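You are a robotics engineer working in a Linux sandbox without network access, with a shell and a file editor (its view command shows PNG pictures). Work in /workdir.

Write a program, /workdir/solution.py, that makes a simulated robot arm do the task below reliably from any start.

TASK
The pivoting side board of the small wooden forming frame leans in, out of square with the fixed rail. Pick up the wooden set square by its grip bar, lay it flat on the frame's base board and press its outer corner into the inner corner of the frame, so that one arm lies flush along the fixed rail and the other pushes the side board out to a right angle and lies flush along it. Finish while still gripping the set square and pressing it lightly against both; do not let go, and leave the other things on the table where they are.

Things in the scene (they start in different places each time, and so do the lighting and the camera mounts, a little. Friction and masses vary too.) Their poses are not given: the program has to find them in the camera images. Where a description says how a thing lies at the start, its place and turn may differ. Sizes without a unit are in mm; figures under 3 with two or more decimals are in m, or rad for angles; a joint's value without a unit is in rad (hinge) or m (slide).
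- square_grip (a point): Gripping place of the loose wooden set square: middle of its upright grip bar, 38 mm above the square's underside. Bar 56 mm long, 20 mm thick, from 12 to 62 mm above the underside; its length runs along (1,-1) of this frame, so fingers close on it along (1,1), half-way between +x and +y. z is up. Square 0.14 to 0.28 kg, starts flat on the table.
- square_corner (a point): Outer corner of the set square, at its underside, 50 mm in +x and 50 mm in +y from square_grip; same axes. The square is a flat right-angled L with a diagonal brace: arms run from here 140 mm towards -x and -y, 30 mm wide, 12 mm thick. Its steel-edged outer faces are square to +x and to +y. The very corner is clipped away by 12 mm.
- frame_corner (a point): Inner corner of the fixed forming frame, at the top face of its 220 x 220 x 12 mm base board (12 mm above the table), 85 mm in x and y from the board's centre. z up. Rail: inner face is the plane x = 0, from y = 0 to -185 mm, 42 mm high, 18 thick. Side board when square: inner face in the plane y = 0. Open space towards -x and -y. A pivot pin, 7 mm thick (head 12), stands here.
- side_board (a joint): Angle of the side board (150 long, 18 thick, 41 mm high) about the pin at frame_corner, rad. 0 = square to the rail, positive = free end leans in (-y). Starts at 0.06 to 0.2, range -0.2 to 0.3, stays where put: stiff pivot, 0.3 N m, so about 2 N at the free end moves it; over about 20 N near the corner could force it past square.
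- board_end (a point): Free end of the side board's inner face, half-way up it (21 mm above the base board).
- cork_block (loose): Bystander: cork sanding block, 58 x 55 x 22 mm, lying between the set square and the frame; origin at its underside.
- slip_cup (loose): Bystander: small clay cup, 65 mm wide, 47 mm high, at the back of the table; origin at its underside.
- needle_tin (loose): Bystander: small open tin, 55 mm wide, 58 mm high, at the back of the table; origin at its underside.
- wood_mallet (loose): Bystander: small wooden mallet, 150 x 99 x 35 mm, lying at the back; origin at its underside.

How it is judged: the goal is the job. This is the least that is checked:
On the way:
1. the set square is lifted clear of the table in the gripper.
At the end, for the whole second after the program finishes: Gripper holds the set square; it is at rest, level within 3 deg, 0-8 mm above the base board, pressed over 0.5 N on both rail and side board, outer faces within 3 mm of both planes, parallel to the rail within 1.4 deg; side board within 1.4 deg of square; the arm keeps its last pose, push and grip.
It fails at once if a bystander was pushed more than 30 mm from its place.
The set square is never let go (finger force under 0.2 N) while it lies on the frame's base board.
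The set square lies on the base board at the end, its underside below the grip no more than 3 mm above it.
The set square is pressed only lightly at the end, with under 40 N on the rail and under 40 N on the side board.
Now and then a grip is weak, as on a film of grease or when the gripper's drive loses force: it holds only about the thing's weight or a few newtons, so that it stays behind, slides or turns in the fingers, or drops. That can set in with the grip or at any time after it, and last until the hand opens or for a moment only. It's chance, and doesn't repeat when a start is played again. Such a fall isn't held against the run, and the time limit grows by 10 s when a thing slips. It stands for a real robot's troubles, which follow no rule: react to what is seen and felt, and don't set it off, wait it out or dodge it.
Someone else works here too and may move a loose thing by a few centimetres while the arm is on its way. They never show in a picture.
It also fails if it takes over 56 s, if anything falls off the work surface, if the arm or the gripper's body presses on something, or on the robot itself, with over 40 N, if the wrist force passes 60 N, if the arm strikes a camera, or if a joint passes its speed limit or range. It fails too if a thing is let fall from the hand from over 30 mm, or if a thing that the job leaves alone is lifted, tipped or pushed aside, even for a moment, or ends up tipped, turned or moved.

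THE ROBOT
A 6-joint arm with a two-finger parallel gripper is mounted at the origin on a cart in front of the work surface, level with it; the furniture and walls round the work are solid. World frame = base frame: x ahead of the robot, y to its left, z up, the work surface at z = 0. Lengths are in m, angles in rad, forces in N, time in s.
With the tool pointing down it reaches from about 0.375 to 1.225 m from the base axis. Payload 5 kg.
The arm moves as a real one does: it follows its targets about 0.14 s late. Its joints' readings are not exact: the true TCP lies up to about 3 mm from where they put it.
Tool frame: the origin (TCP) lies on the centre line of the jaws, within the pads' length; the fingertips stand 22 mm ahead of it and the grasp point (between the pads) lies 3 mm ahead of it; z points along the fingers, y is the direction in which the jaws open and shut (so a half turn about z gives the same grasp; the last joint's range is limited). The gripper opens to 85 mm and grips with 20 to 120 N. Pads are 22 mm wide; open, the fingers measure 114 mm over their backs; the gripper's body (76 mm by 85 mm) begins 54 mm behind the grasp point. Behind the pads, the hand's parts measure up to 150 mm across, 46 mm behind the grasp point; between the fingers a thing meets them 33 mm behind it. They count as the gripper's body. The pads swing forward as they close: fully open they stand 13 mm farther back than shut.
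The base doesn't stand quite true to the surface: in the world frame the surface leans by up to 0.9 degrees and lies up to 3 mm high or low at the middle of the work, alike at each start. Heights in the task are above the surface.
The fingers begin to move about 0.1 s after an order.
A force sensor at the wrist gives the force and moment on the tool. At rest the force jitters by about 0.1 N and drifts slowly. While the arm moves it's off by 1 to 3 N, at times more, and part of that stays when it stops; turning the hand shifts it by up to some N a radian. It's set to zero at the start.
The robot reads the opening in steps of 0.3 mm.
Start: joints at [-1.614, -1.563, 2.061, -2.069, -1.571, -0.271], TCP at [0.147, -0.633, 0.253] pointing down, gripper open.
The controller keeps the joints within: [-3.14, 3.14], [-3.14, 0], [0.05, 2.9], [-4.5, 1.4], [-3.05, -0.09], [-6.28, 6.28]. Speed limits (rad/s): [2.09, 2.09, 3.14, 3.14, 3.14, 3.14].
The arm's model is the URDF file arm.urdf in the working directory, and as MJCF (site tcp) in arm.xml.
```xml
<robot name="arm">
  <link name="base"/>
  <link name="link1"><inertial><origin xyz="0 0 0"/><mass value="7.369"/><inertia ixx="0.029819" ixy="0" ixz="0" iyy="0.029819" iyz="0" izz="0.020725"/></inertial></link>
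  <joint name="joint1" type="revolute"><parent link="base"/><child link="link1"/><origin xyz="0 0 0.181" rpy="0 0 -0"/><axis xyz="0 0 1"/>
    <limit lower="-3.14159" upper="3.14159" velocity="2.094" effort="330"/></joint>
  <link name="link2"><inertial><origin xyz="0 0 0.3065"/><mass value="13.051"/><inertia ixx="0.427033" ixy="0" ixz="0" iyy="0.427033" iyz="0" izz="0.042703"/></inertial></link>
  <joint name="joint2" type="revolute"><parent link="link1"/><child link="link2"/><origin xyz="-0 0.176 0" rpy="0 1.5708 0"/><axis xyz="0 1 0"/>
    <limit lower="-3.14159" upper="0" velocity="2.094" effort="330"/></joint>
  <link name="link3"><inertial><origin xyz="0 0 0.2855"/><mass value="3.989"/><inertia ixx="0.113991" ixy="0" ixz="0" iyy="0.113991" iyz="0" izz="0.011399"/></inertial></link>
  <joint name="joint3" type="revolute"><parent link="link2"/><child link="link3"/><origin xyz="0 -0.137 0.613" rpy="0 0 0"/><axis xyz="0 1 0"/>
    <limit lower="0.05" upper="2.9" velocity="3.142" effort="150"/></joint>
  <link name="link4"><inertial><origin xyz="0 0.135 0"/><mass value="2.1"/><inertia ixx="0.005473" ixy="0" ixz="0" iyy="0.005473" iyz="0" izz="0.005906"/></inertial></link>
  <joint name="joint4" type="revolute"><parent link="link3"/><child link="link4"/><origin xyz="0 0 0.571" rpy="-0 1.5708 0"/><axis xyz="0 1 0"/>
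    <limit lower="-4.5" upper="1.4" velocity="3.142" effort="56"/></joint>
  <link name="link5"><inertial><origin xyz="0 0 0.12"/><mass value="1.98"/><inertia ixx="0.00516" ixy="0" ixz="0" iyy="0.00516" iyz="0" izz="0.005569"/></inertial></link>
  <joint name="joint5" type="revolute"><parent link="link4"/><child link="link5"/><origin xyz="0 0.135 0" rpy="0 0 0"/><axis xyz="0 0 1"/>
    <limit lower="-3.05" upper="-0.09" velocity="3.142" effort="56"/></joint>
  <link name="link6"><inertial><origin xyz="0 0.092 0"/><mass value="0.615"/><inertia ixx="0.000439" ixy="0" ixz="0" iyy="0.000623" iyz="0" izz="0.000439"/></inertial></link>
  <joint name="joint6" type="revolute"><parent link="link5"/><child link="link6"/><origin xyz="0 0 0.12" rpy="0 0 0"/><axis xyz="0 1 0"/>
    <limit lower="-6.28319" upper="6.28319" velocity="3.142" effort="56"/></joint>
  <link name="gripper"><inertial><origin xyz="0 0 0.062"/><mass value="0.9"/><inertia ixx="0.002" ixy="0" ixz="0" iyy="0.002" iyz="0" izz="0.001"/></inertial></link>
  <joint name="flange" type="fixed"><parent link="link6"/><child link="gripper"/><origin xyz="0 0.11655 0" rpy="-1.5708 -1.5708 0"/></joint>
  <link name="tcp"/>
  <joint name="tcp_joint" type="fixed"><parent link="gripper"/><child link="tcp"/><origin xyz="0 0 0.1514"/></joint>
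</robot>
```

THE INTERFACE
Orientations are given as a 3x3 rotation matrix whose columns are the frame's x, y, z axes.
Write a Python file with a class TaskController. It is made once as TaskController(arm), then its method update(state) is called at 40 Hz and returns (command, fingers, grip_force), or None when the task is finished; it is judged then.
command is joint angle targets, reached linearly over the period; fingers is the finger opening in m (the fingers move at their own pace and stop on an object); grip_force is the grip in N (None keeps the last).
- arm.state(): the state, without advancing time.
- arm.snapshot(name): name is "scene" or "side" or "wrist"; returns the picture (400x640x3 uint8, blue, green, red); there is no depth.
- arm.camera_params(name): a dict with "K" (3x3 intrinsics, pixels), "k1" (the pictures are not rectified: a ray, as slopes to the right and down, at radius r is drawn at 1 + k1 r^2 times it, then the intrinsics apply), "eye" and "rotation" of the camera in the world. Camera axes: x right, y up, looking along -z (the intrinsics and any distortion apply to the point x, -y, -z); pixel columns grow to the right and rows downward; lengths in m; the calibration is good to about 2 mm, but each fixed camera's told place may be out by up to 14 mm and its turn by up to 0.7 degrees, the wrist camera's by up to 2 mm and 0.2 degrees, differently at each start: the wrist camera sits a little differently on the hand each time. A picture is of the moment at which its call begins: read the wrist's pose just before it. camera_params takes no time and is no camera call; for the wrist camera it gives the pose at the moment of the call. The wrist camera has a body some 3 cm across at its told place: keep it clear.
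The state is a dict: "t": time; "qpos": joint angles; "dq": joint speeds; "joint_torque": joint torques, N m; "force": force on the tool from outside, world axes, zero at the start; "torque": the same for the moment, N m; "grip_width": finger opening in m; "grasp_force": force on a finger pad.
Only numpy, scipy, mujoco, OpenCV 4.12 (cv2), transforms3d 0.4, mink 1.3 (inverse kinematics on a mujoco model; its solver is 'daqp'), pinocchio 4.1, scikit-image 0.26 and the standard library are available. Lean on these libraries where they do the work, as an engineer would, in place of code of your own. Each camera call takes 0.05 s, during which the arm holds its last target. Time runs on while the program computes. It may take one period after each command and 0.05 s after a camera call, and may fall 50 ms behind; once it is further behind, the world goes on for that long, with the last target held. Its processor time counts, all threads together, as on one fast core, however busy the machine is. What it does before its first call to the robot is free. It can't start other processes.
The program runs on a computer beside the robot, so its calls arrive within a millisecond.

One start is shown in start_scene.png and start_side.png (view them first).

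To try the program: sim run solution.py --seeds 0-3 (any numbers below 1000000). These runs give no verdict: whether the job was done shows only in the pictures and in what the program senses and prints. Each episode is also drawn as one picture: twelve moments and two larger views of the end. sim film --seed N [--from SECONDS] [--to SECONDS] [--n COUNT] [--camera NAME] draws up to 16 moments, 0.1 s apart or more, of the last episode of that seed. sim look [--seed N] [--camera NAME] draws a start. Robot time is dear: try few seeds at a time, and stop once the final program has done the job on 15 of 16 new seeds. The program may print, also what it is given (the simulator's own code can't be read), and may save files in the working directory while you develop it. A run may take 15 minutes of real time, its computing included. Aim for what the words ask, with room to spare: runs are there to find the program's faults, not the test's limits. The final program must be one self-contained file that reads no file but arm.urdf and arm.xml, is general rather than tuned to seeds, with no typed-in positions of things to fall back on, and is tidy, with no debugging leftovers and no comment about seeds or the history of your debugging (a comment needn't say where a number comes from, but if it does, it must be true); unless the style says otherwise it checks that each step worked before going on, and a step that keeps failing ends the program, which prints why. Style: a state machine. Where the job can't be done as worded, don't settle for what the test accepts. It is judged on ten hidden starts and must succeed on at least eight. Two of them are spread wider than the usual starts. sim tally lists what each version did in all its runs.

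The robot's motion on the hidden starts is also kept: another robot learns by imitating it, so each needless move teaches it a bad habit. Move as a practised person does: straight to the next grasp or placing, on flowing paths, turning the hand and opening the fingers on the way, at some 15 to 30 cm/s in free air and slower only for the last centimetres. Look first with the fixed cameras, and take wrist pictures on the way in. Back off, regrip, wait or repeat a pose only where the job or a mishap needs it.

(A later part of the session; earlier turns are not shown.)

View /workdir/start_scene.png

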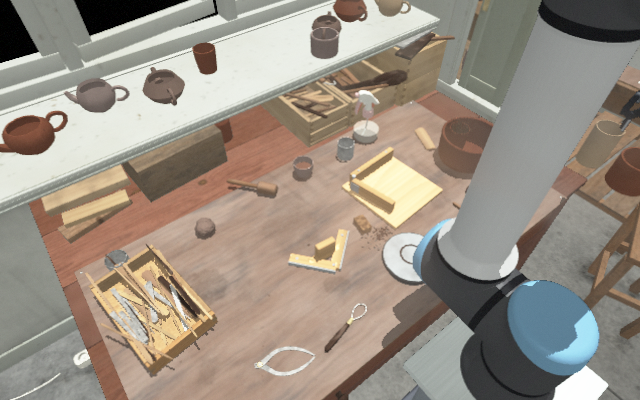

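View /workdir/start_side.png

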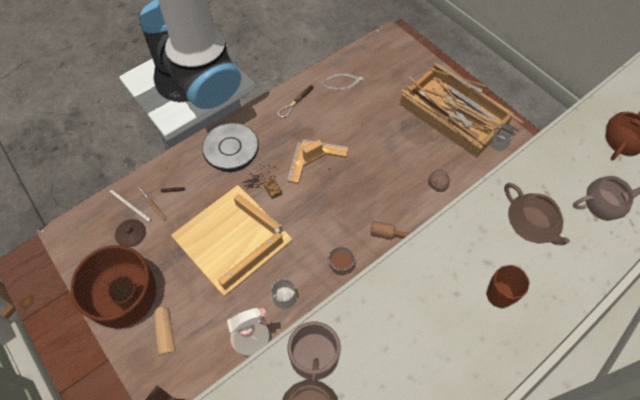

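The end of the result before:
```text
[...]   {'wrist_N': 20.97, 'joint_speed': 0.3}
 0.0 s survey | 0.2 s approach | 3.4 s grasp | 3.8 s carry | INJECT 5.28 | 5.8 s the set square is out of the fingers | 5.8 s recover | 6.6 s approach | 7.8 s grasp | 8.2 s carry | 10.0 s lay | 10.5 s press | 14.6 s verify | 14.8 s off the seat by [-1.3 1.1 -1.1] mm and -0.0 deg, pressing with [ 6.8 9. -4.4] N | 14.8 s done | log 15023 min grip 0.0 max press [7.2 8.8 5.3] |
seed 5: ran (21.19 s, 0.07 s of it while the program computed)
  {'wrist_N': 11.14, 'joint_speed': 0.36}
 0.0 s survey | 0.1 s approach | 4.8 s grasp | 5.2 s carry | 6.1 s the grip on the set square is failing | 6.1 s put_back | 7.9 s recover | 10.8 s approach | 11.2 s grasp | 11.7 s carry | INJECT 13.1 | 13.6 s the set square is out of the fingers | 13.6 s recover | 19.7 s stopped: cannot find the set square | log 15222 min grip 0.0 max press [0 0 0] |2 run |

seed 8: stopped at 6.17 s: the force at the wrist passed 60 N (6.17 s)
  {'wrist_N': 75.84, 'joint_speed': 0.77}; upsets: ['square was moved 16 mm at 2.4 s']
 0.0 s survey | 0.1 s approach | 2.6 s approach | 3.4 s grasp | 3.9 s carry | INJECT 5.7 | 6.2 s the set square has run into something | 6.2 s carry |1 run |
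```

```bash
cd /workdir; python3 dev/show.py 15222 log 5.8 8.2 2;  python3 dev/show.py 15222 fits | sed -n '/wrist 5/,$p' | grep -v " F " | cut -c1-170; python3 dev/show.py 15222 pics 7.2; cp dev/p.png dev/p1.png;  sim film --seed 8 --from 5.6 --to 6.2 --n 7 --camera wrist;  python3 dev/show.py 15023 fits | sed -n '/wrist 5/,$p' | cut -c1-170; python3 dev/show.py 15023 pics 5.3
```

View /workdir/dev/p1.png

View /workdir/dev/p.png

```text
5.80 carry w19.1 g78.0  [452.9 224.7  90.8   0.7  -0.4 -88.8] v0.19 [-0.2  0.3  0.5]
5.85 carry w19.1 g78.0  [453.9 220.7  99.1   0.7  -0.5 -88.5] v0.18 [1.1 0.3 1.5]
5.90 carry w19.1 g78.0  [457.2 206.9 111.3   0.7  -0.5 -87.1] v0.57 [-1.   0.7  0.7]
6.00 carry w19.1 g78.0  [459.3 198.2 114.9   0.7  -0.5 -86.3] v0.18 [ 0.1  1.3 -0.9]
6.05 carry w19.1 g78.4  [461.5 188.1 117.    0.7  -0.5 -85.3] v0.22 [ 0.5 -0.1 -0.7]
6.10 put_b w19.7 g24.0  [464.3 176.2 118.1   0.7  -0.5 -84.2] v0.25 [-0.4  1.  -1.3]
6.20 put_b w18.8 g106.5  [469.5 153.5 119.    0.7  -0.4 -82. ] v0.06 [ 0.3 -5.1 -2.6]
6.25 put_b w18.8 g112.4  [470.8 147.4 119.1   0.7  -0.4 -81.5] v0.11 [ 0.2 -1.8 -2. ]
6.30 put_b w18.8 g112.4  [471.4 144.  119.2   0.7  -0.4 -81.2] v0.06 [-0.5 -1.  -2.2]
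6.35 put_b w18.8 g112.4  [471.6 142.3 119.6   0.7  -0.4 -81. ] v0.03 [ 0.5 -0.9 -2.3]
6.40 put_b w18.8 g112.4  [471.8 141.5 120.3   0.7  -0.4 -80.9] v0.02 [ 0.1 -0.3 -2.1]
6.45 put_b w18.8 g112.4  [471.8 141.5 121.    0.7  -0.4 -80.9] v0.02 [ 0.3 -0.6 -2. ]
6.50 put_b w18.8 g112.4  [471.  145.1 122.    0.7  -0.4 -81.3] v0.14 [ 1.3 -1.3 -1.8]
6.60 put_b w18.8 g112.4  [470.1 148.9 122.1   0.7  -0.4 -81.6] v0.08 [ 0.7 -1.8 -2.2]
6.65 put_b w18.8 g112.4  [468.7 154.9 122.2   0.7  -0.4 -82.2] v0.14 [ 2.1 -1.  -0.7]
6.70 put_b w18.8 g112.4  [466.8 163.2 122.5   0.7  -0.4 -83. ] v0.18 [-0.1 -0.2  0.1]
6.75 put_b w18.8 g112.5  [464.5 173.1 123.2   0.7  -0.4 -83.9] v0.21 [ 0.6 -3.2 -1.7]
6.80 put_b w18.8 g112.5  [462.  184.  124.4   0.7  -0.4 -84.9] v0.23 [-0.5 -1.1 -2.1]
6.85 put_b w18.8 g112.5  [459.6 194.9 125.7   0.7  -0.4 -85.9] v0.22 [ 1.4  1.3 -3.1]
6.95 put_b w18.8 g112.6  [455.4 213.7 125.6   0.8  -0.4 -87.6] v0.06 [ 0.4  2.7 -3.2]
7.00 put_b w18.8 g112.7  [453.9 219.9 123.7   0.8  -0.4 -88.1] v0.13 [0.9 1.1 0.1]
7.05 put_b w18.8 g112.7  [453.  224.4 119.2   0.8  -0.4 -88.5] v0.13 [0.3 1.3 0.3]
7.10 put_b w18.8 g112.7  [452.4 227.2 112.2   0.8  -0.4 -88.8] v0.16 [-1.1  0.4 -0.3]
7.15 put_b w18.8 g112.7  [452.2 228.8 103.4   0.8  -0.4 -88.9] v0.19 [-1.7  0.6 -0.1]
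7.20 put_b w18.8 g112.7  [452.1 229.7  93.2   0.8  -0.4 -89. ] v0.21 [-1.3  1.3 -0.8]
7.25 put_b w18.8 g112.7  [452.1 230.2  82.5   0.8  -0.4 -89.1] v0.21 [ 0.6 -1.  -0.6]
7.30 put_b w18.8 g112.7  [451.9 230.5  72.4   0.8  -0.4 -89.1] v0.20 [-0.1 -0.4 -1.8]
7.35 put_b w18.8 g112.7  [451.8 230.7  63.8   0.8  -0.3 -89.1] v0.16 [ 0.2  0.  -2.4]
7.40 put_b w18.8 g112.7  [451.7 230.8  57.1   0.8  -0.3 -89.1] v0.12 [ 0.6 -2.1 -2.5]
7.45 put_b w18.8 g112.7  [451.6 230.8  52.5   0.8  -0.3 -89.1] v0.08 [ 0.1 -0.9 -2.8]
7.50 put_b w18.8 g112.7  [451.5 230.8  49.7   0.8  -0.3 -89.1] v0.05 [ 1.2 -0.2 -2.2]
7.55 put_b w18.8 g112.7  [451.6 230.9  48.3   0.8  -0.3 -89.1] v0.03 [-0.4 -0.2 -1.9]
7.60 put_b w18.8 g112.7  [451.6 230.9  47.4   0.8  -0.3 -89.1] v0.02 [ 0.2 -0.3 -2.1]
7.65 put_b w18.8 g112.7  [451.7 230.9  46.8   0.8  -0.4 -89.1] v0.01 [ 0.2 -0.2 -1.8]
7.70 put_b w18.8 g112.7  [451.7 230.9  46.4   0.8  -0.4 -89.1] v0.01 [ 0.2 -0.5 -1.8]
7.75 put_b w18.8 g112.7  [451.8 231.   46.1   0.8  -0.4 -89.1] v0.01 [ 0.2 -0.  -1.8]
7.80 put_b w18.8 g112.7  [451.8 231.   45.7   0.8  -0.4 -89.1] v0.01 [ 0.  -0.  -1.4]
7.85 put_b w18.8 g112.7  [451.8 231.   45.4   0.8  -0.4 -89.1] v0.01 [ 0.2 -0.4 -2. ]
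7.90 recov w18.8 g113.2  [451.8 231.   45.1   0.8  -0.4 -89.1] v0.01 [ 0.3 -0.6  0.5]
7.95 recov w18.8 g113.6  [451.9 231.   44.9   0.8  -0.4 -89.1] v0.00 [-0.2 -1.4  2.9]
8.00 recov w18.8 g113.6  [451.9 231.   44.9   0.8  -0.4 -89.1] v0.00 [-0.2 -0.7  2.3]
8.05 recov w24.6 g0.0  [451.9 231.   45.    0.8  -0.4 -89.1] v0.00 [ 0.2 -0.1  0.1]
8.10 recov w31.9 g0.0  [451.8 231.   45.1   0.8  -0.4 -89.1] v0.00 [0.1 0.  0.2]
8.15 recov w39.6 g0.0  [451.8 231.   45.1   0.8  -0.4 -89.1] v0.00 [ 0.1 -0.1  0.2]
8.20 recov w47.0 g0.0  [451.8 231.   45.1   0.8  -0.4 -89.1] v0.00 [-0.   0.   0.2]
wrist 5.15 [451.9 229.5  38.8   0.7  -0.5 -89.3]
      S [451.91 229.41  -2.48   0.67  -0.51 -44.36] 156 0.98 [0.1 0.1 0.3 0.1 0.1 0.1] [  0.54  -0.36 -41.31   0.01  -0.01  44.95]
wrist 5.53 [451.3 229.3  46.7   0.7  -0.4 -89.3]
      S [451.35 229.27   5.5    0.64  -0.44 -44.34] 154 0.97 [0.1 0.1 0.3 0.1 0.1 0.1] [  0.56  -0.27 -41.15   0.03  -0.03  44.97]
wrist 5.9 [455.3 215.  106.    0.7  -0.5 -87.9]
      S [455.4  214.93  64.99   0.62  -0.52 -42.92] 157 0.98 [0.1 0.1 0.3 0.1 0.1 0.1] [  0.59  -0.25 -40.99   0.05  -0.07  44.98]
wrist 6.12 [465.7 169.9 118.4   0.7  -0.4 -83.6]
      S [466.01 169.8   77.63   0.59  -0.53 -38.73] 161 0.99 [0.1 0.1 0.3 0.1 0.1 0.1] [  0.58  -0.11 -40.81   0.07  -0.1   44.85]
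wrist 6.5 [471.6 142.4 121.6   0.7  -0.4 -81. ]
      S [471.98 141.21  75.     0.59  -0.5  -36.2 ] 133 0.96 [0.1 0.1 0.3 0.1 0.1 0.1] [  1.7   -0.23 -46.6    0.07  -0.11  44.8 ]
wrist 6.88 [458.4 200.  126.2   0.8  -0.4 -86.3]
      S [458.59 198.87  79.65   0.63  -0.47 -41.54] 137 0.96 [0.1 0.1 0.3 0.1 0.1 0.1] [  1.75  -0.28 -46.52   0.07  -0.13  44.8 ]
wrist 8.2 [451.8 231.   45.1   0.8  -0.4 -89.1]
      S [451.76 230.11  -1.24   2.25   0.14 -44.37] 133 0.98 [0.2 0.2 0.4 0.6 0.7 0.1] [  1.51  -0.39 -46.34  -0.49   1.46  44.73]
      S [451.77 230.11  -1.25   2.24   0.13 -44.38] 133 0.98 [0.2 0.2 0.4 0.6 0.7 0.1] [  1.51  -0.38 -46.35  -0.48   1.45  44.73]
      S [451.76 230.11  -1.21   2.27   0.13 -44.38] 133 0.98 [0.2 0.2 0.4 0.6 0.7 0.1] [  1.51  -0.38 -46.32  -0.48   1.48  44.72]
      S [452.29 237.36  -1.74   1.86   0.7  -53.22] 28 0.16 [0.3 0.5 1.1 1.6 2.3 0.5] [ -5.72   0.25 -46.95  -1.06   1.08  35.88]
      S [451.73 230.13  -1.15   2.35   0.29 -44.36] 134 0.98 [0.2 0.2 0.4 0.6 0.7 0.1] [  1.48  -0.42 -46.26  -0.64   1.56  44.74]
      S [451.76 230.14  -1.22   2.2    0.29 -44.35] 133 0.98 [0.2 0.2 0.4 0.6 0.7 0.1] [  1.48  -0.38 -46.32  -0.65   1.41  44.75]
      S [451.73 230.1   -1.15   2.39   0.11 -44.38] 133 0.98 [0.2 0.2 0.4 0.6 0.7 0.1] [  1.51  -0.41 -46.26  -0.46   1.6   44.72]
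wrist 10.85 [451.8 231.   45.1   0.8  -0.4 -89.1]
      S [452.09 230.    -2.14   0.68  -0.46 -44.31] 131 0.93 [0.1 0.1 0.3 0.1 0.1 0.1] [  1.64  -0.05 -47.26   0.08  -0.12  44.8 ]
wrist 11.62 [452.  229.6  39.1   0.7  -0.5 -89.3]
      S [452.   229.87  -2.38   0.67  -0.5  -44.37] 159 0.98 [0.1 0.1 0.3 0.1 0.1 0.1] [  0.17  -0.35 -41.48   0.01  -0.01  44.94]
wrist 12.0 [451.4 229.4  46.9   0.7  -0.4 -89.3]
      S [451.45 229.76   5.53   0.63  -0.43 -44.39] 158 0.97 [0.1 0.1 0.3 0.1 0.1 0.1] [  0.17  -0.27 -41.42   0.03  -0.04  44.92]
wrist 12.38 [455.4 215.1 106.2   0.7  -0.5 -87.9]
      S [455.5  215.43  64.96   0.62  -0.52 -42.94] 160 0.98 [0.1 0.1 0.3 0.1 0.1 0.1] [  0.18  -0.26 -41.26   0.05  -0.07  44.94]
wrist 12.75 [475.1 130.1 119.3   0.7  -0.4 -79.8]
      S [475.19 130.42  77.87   0.6   -0.49 -34.85] 160 0.98 [0.1 0.1 0.3 0.1 0.1 0.1] [  0.17  -0.21 -41.42   0.07  -0.1   44.9 ]
wrist 13.12 [498.6  28.1 119.3   0.7  -0.3 -70. ]
      S [498.73  28.34  77.94   0.62  -0.48 -25.1 ] 146 0.9 [0.1 0.2 0.4 0.1 0.1 0.1] [  0.18  -0.22 -41.38   0.1   -0.13  44.86]
wrist 13.5 [522.3 -74.3 119.6   0.7  -0.3 -60.1]
      S [522.47 -74.01  78.2    0.64  -0.47 -15.24] 0 0.0 [2.6 3.6 4.  0.1 0.1 1. ] [  0.18  -0.22 -41.38   0.1   -0.13  44.86]
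wrist 14.03 [ 535.8 -134.8  118.5    0.7   -0.3  -54.3]
      S [ 528.84 -101.26    0.      0.      0.    -12.63] 0 0.0 [30. 30. 12.  8.  8. 15.] [ -30.43   12.53 -118.86   -0.66   -0.41   41.67]
      S [587.48 -90.51  29.43 -17.97  -5.03  -8.34] 67 0.38 [1.6 3.3 5.3 3.8 2.6 0.7] [ -5.15  66.76 -89.87  -7.05 -17.95  46.05]
      S [ 587.2  -177.22   11.13  -19.64  -26.26   -5.14] 62 0.3 [ 3.4  3.9 11.9  6.7  5.3  2.3] [  65.23   15.73 -107.09    9.29  -31.66   49.38]
      S [576.97 -82.96   7.01  -7.25  -1.43   2.32] 33 0.16 [0.8 1.7 4.3 3.2 2.3 0.6] [ -17.26   62.37 -112.33   -3.73   -7.14   56.65]
      S [585.   -95.99  41.53 -15.01  21.4  -13.02] 54 0.41 [1.5 1.3 6.6 7.3 7.6 3.1] [ -2.23  61.69 -77.69 -26.79  -0.08  41.19]
      S [607.71 -64.58 -26.39  20.45 -33.2   -9.35] 108 0.47 [0.9 3.6 5.6 1.4 3.3 1.3] [ -14.01   97.68 -146.11   38.24   -3.1    45.12]
      S [607.58 -63.93 -27.5   20.75 -32.41  -9.17] 108 0.48 [0.9 3.6 5.6 1.5 3.3 1.3] [ -14.61   97.93 -147.23   37.77   -2.4    45.29]
wrist 17.32 [ 529.6 -103.7  236.9    0.    -0.1  -54.3]
      S [ 558.64 -112.65    5.23    0.35   -3.03  -17.72] 12 0.05 [ 1.7  2.9 11.3  8.   7.6  1.9] [  24.13   18.01 -231.72    2.59   -1.47   36.54]
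      S [599.55 -87.16 -13.26  20.54 -26.56  -8.43] 117 0.4 [0.6 3.  7.9 2.4 2.1 1.3] [  27.32   66.08 -250.27   33.49    1.18   45.83]
      S [596.2  -83.66 -30.5  -11.37  -1.25  -7.75] 114 0.4 [0.7 0.9 5.2 4.8 1.  0.6] [  22.52   65.38 -267.51   -5.7    -9.94   46.52]
      S [503.75  -8.56  14.59 -21.99   4.01 -12.31] 127 0.6 [0.8 1.6 2.8 2.8 1.4 0.6] [ -92.42   34.26 -222.33  -16.17  -15.48   41.96]
      S [595.38 -78.82  -5.59  44.38 -16.4   -5.26] 113 0.45 [1.6 2.8 9.5 3.2 0.7 0.8] [  18.12   67.57 -242.6    39.17   26.45   48.98]
      S [597.48 -82.7  -39.    -5.87  -2.75  -7.46] 117 0.46 [0.6 1.6 5.1 5.7 2.8 0.9] [  22.49   66.97 -276.01   -1.27   -6.35   46.81]
      S [ 586.32 -100.13   28.81  -14.22   -1.31   -7.9 ] 103 0.39 [0.6 0.7 4.9 4.5 0.7 0.5] [  30.14   47.82 -208.18   -7.31  -12.28   46.37]
scene 19.73 [ 528.8 -101.3  240.     0.     0.   -54.3]
      S [459.63 226.37  -0.23   0.19   0.04 -43.27] 268 1.0 [0.6 0.5 1.  0.4 0.5 0.3] 
      S [527.27 500.4    0.03  -0.12  -0.06  97.29] 70 0.28 [0.7 0.7 1.  0.5 0.5 0.7] 
side 19.77 [ 528.8 -101.3  240.     0.    -0.   -54.3]
      S [446.02 228.5    0.06   0.33   0.1  -43.11] 243 0.87 [0.7 0.6 1.  0.4 0.4 0.3] 
      S [ 578.91 -223.91    0.      0.02   -0.03  -95.49] 139 0.56 [0.6 0.3 1.  0.5 0.5 0.3] 
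picture: /workdir/pics/part_0_8.png
wrist 5.28 [544.   27.4 124.9   0.2   0.2 -63. ]
      S [544.64  27.27  83.65   0.23   0.08 -17.85] 154 0.89 [0.1 0.1 0.3 0.1 0.1 0.1] [  0.55   0.6  -41.24   0.14  -0.03  45.15]
      F [609.76 335.57  11.98   0.17   0.1  -11.75] 13 0.65 [1.8 2.5 3.1 0.5 0.5 0.6] 
wrist 5.66 [535.8 131.9 125.    0.2   0.2 -60.1]
      S [536.38 126.68  92.12   0.21   0.08 -16.06] 12 0.06 [0.3 0.5 1.  0.1 0.1 0.3] [  4.92  -2.05 -32.87   0.14  -0.04  44.  ]
wrist 6.21 [529.7 203.5 125.    0.2   0.3 -58.1]
      S [532.81 169.25  -3.81  -0.96   7.96 -14.8 ] 12 0.05 [0.6 1.4 8.  6.  3.6 0.7] [  31.31  -15.12 -128.65   -7.13    3.13   43.25]
      S [539.04 109.16   5.01   4.49  -1.04 -12.73] 239 0.99 [0.1 0.2 0.9 0.6 0.8 0.1] [  85.54  -41.65 -119.65    3.39    2.99   45.33]
      S [539.04 109.17   4.92   4.54  -1.02 -12.74] 239 0.99 [0.1 0.2 0.9 0.6 0.8 0.1] [  85.53  -41.64 -119.73    3.4     3.05   45.33]
      S [488.26 149.5   15.91   2.07   5.94  -7.16] 31 0.11 [2.  1.3 3.9 5.3 2.5 0.7] [  24.4   -63.43 -109.08   -3.81    4.63   50.89]
wrist 6.63 [529.7 203.6 125.    0.2   0.3 -58.1]
      S [539.03 109.17   4.81   4.58  -0.9  -12.74] 238 0.98 [0.1 0.1 0.8 0.6 0.8 0.1] [  85.64  -41.71 -119.84    3.31    3.14   45.33]
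      F [610.02 334.35  10.96   0.27  -0.25 -12.26] 80 0.87 [0.2 0.3 0.5 0.3 0.2 0.1] 
wrist 7.01 [533.1 181.6 124.9   1.2   0.  -58. ]
      S [539.41 109.58   4.73   5.97  -1.54 -12.73] 258 0.98 [0.2 0.1 0.7 0.6 0.9 0.1] [  66.53  -34.1  -118.63    3.88    3.21   45.25]
      F [610.24 334.16  11.37   0.27  -0.24 -12.27] 60 0.83 [0.2 0.5 0.5 0.2 0.1 0.1] 
wrist 7.38 [538.6 112.4 107.7   4.9  -1.1 -57.8]
      S [539.86 109.99   4.39   7.49  -2.02 -12.9 ] 229 0.93 [0.1 0.2 0.4 0.9 0.6 0.2] [   9.09   -6.7  -102.73    2.1     1.68   44.88]
      F [610.89 335.57  10.89   0.4   -0.15 -12.34] 15 1.0 [0.5 0.7 0.8 0.2 0.2 0.1] 
wrist 8.16 [538.8 104.5  45.4   7.5  -2.1 -57.9]
      S [540.   109.15   4.9    7.45  -2.08 -13.08] 167 0.8 [0.1 0.1 0.2 0.1 0.1 0.1] [  0.46  -0.54 -40.81   0.01  -0.03  44.83]
      F [610.24 334.16  11.37   0.27  -0.24 -12.27] 0 0.0 [1.5 1.6 1.  0.3 0.2 0.1] 
wrist 8.53 [538.1 104.7  52.8   7.5  -2.  -57.9]
      S [539.73 109.74  13.51   7.48  -2.01 -12.92] 157 0.8 [0.1 0.1 0.3 0.1 0.1 0.1] [  0.27   0.2  -39.69   0.03  -0.05  45.  ]
      F [610.24 334.16  11.37   0.27  -0.24 -12.27] 0 0.0 [1.5 1.6 1.  0.3 0.2 0.1] 
wrist 8.91 [538.  119.6 109.9   6.7  -1.8 -57.9]
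      S [542.76 120.43  72.38   6.72  -1.88 -13.48] 83 0.52 [0.1 0.4 0.7 0.1 0.1 0.1] [  4.96   1.13 -37.46   0.04  -0.04  44.44]
      S [543.36 119.06  64.44   1.05  -5.42 -13.26] 176 0.84 [0.1 0.1 0.2 0.4 0.2 0.1] [  7.1    0.21 -45.2    0.05  -6.72  44.97]
      S [543.36 119.05  64.44   1.06  -5.42 -13.25] 176 0.84 [0.1 0.1 0.2 0.4 0.2 0.1] [  7.1    0.2  -45.19   0.05  -6.71  44.97]
      S [543.34 119.04  64.46   1.13  -5.37 -13.26] 176 0.84 [0.1 0.1 0.2 0.4 0.2 0.1] [  7.1    0.19 -45.18   0.05  -6.63  44.96]
      F [610.24 334.16  11.37   0.27  -0.24 -12.27] 0 0.0 [1.5 1.6 1.  0.3 0.2 0.1] 
wrist 9.28 [534.4 205.1 121.7   2.6  -0.7 -57.5]
      S [538.89 201.25  76.54  -2.99  -4.31 -12.64] 169 0.85 [0.1 0.1 0.2 0.1 0.1 0.1] [  7.11   0.12 -44.97   0.05  -6.71  44.99]
      F [609.89 334.41  10.97   0.31  -0.23 -12.25] 83 0.99 [0.1 0.2 0.5 0.2 0.1 0.1] 
wrist 10.01 [531.3 254.   61.9   5.9   3.5 -57.2]
      S [531.97 254.21  14.99   0.33  -0.15 -12.08] 152 0.74 [0.1 0.2 0.3 0.1 0.1 0.1] [  5.82   0.44 -46.54   0.05  -6.66  45.16]
      F [609.63 334.62  10.95   0.56  -0.1  -12.26] 101 0.98 [0.1 0.1 0.3 0.2 0.1 0. ] 
wrist 14.58 [548.3 297.5  56.    6.3   3.5 -57.4]
      S [549.73 296.32  10.45   0.67  -0.13 -12.29] 50 0.24 [0.2 0.2 0.4 0.1 0.1 0.2] [  7.39   0.2  -44.96   0.04  -6.66  45.14]
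      S [549.66 296.34  10.45   0.89   0.01 -12.34] 50 0.24 [0.3 0.2 0.4 0.8 0.5 0.3] [  7.34   0.16 -44.97   0.04  -6.4   45.09]
      S [549.79 296.3   10.46   0.45  -0.28 -12.25] 49 0.24 [0.3 0.2 0.4 0.8 0.5 0.3] [  7.45   0.24 -44.95   0.05  -6.92  45.18]
      S [549.02 298.82   7.23   0.53  -0.19 -12.86] 44 0.21 [0.3 0.6 0.8 0.7 0.5 0.2] [  5.32   0.92 -48.47   0.01  -6.81  44.57]
      F [609.49 334.85  10.63   0.61  -0.05 -12.25] 74 0.99 [0.1 0.2 0.4 0.2 0.1 0.1]
```

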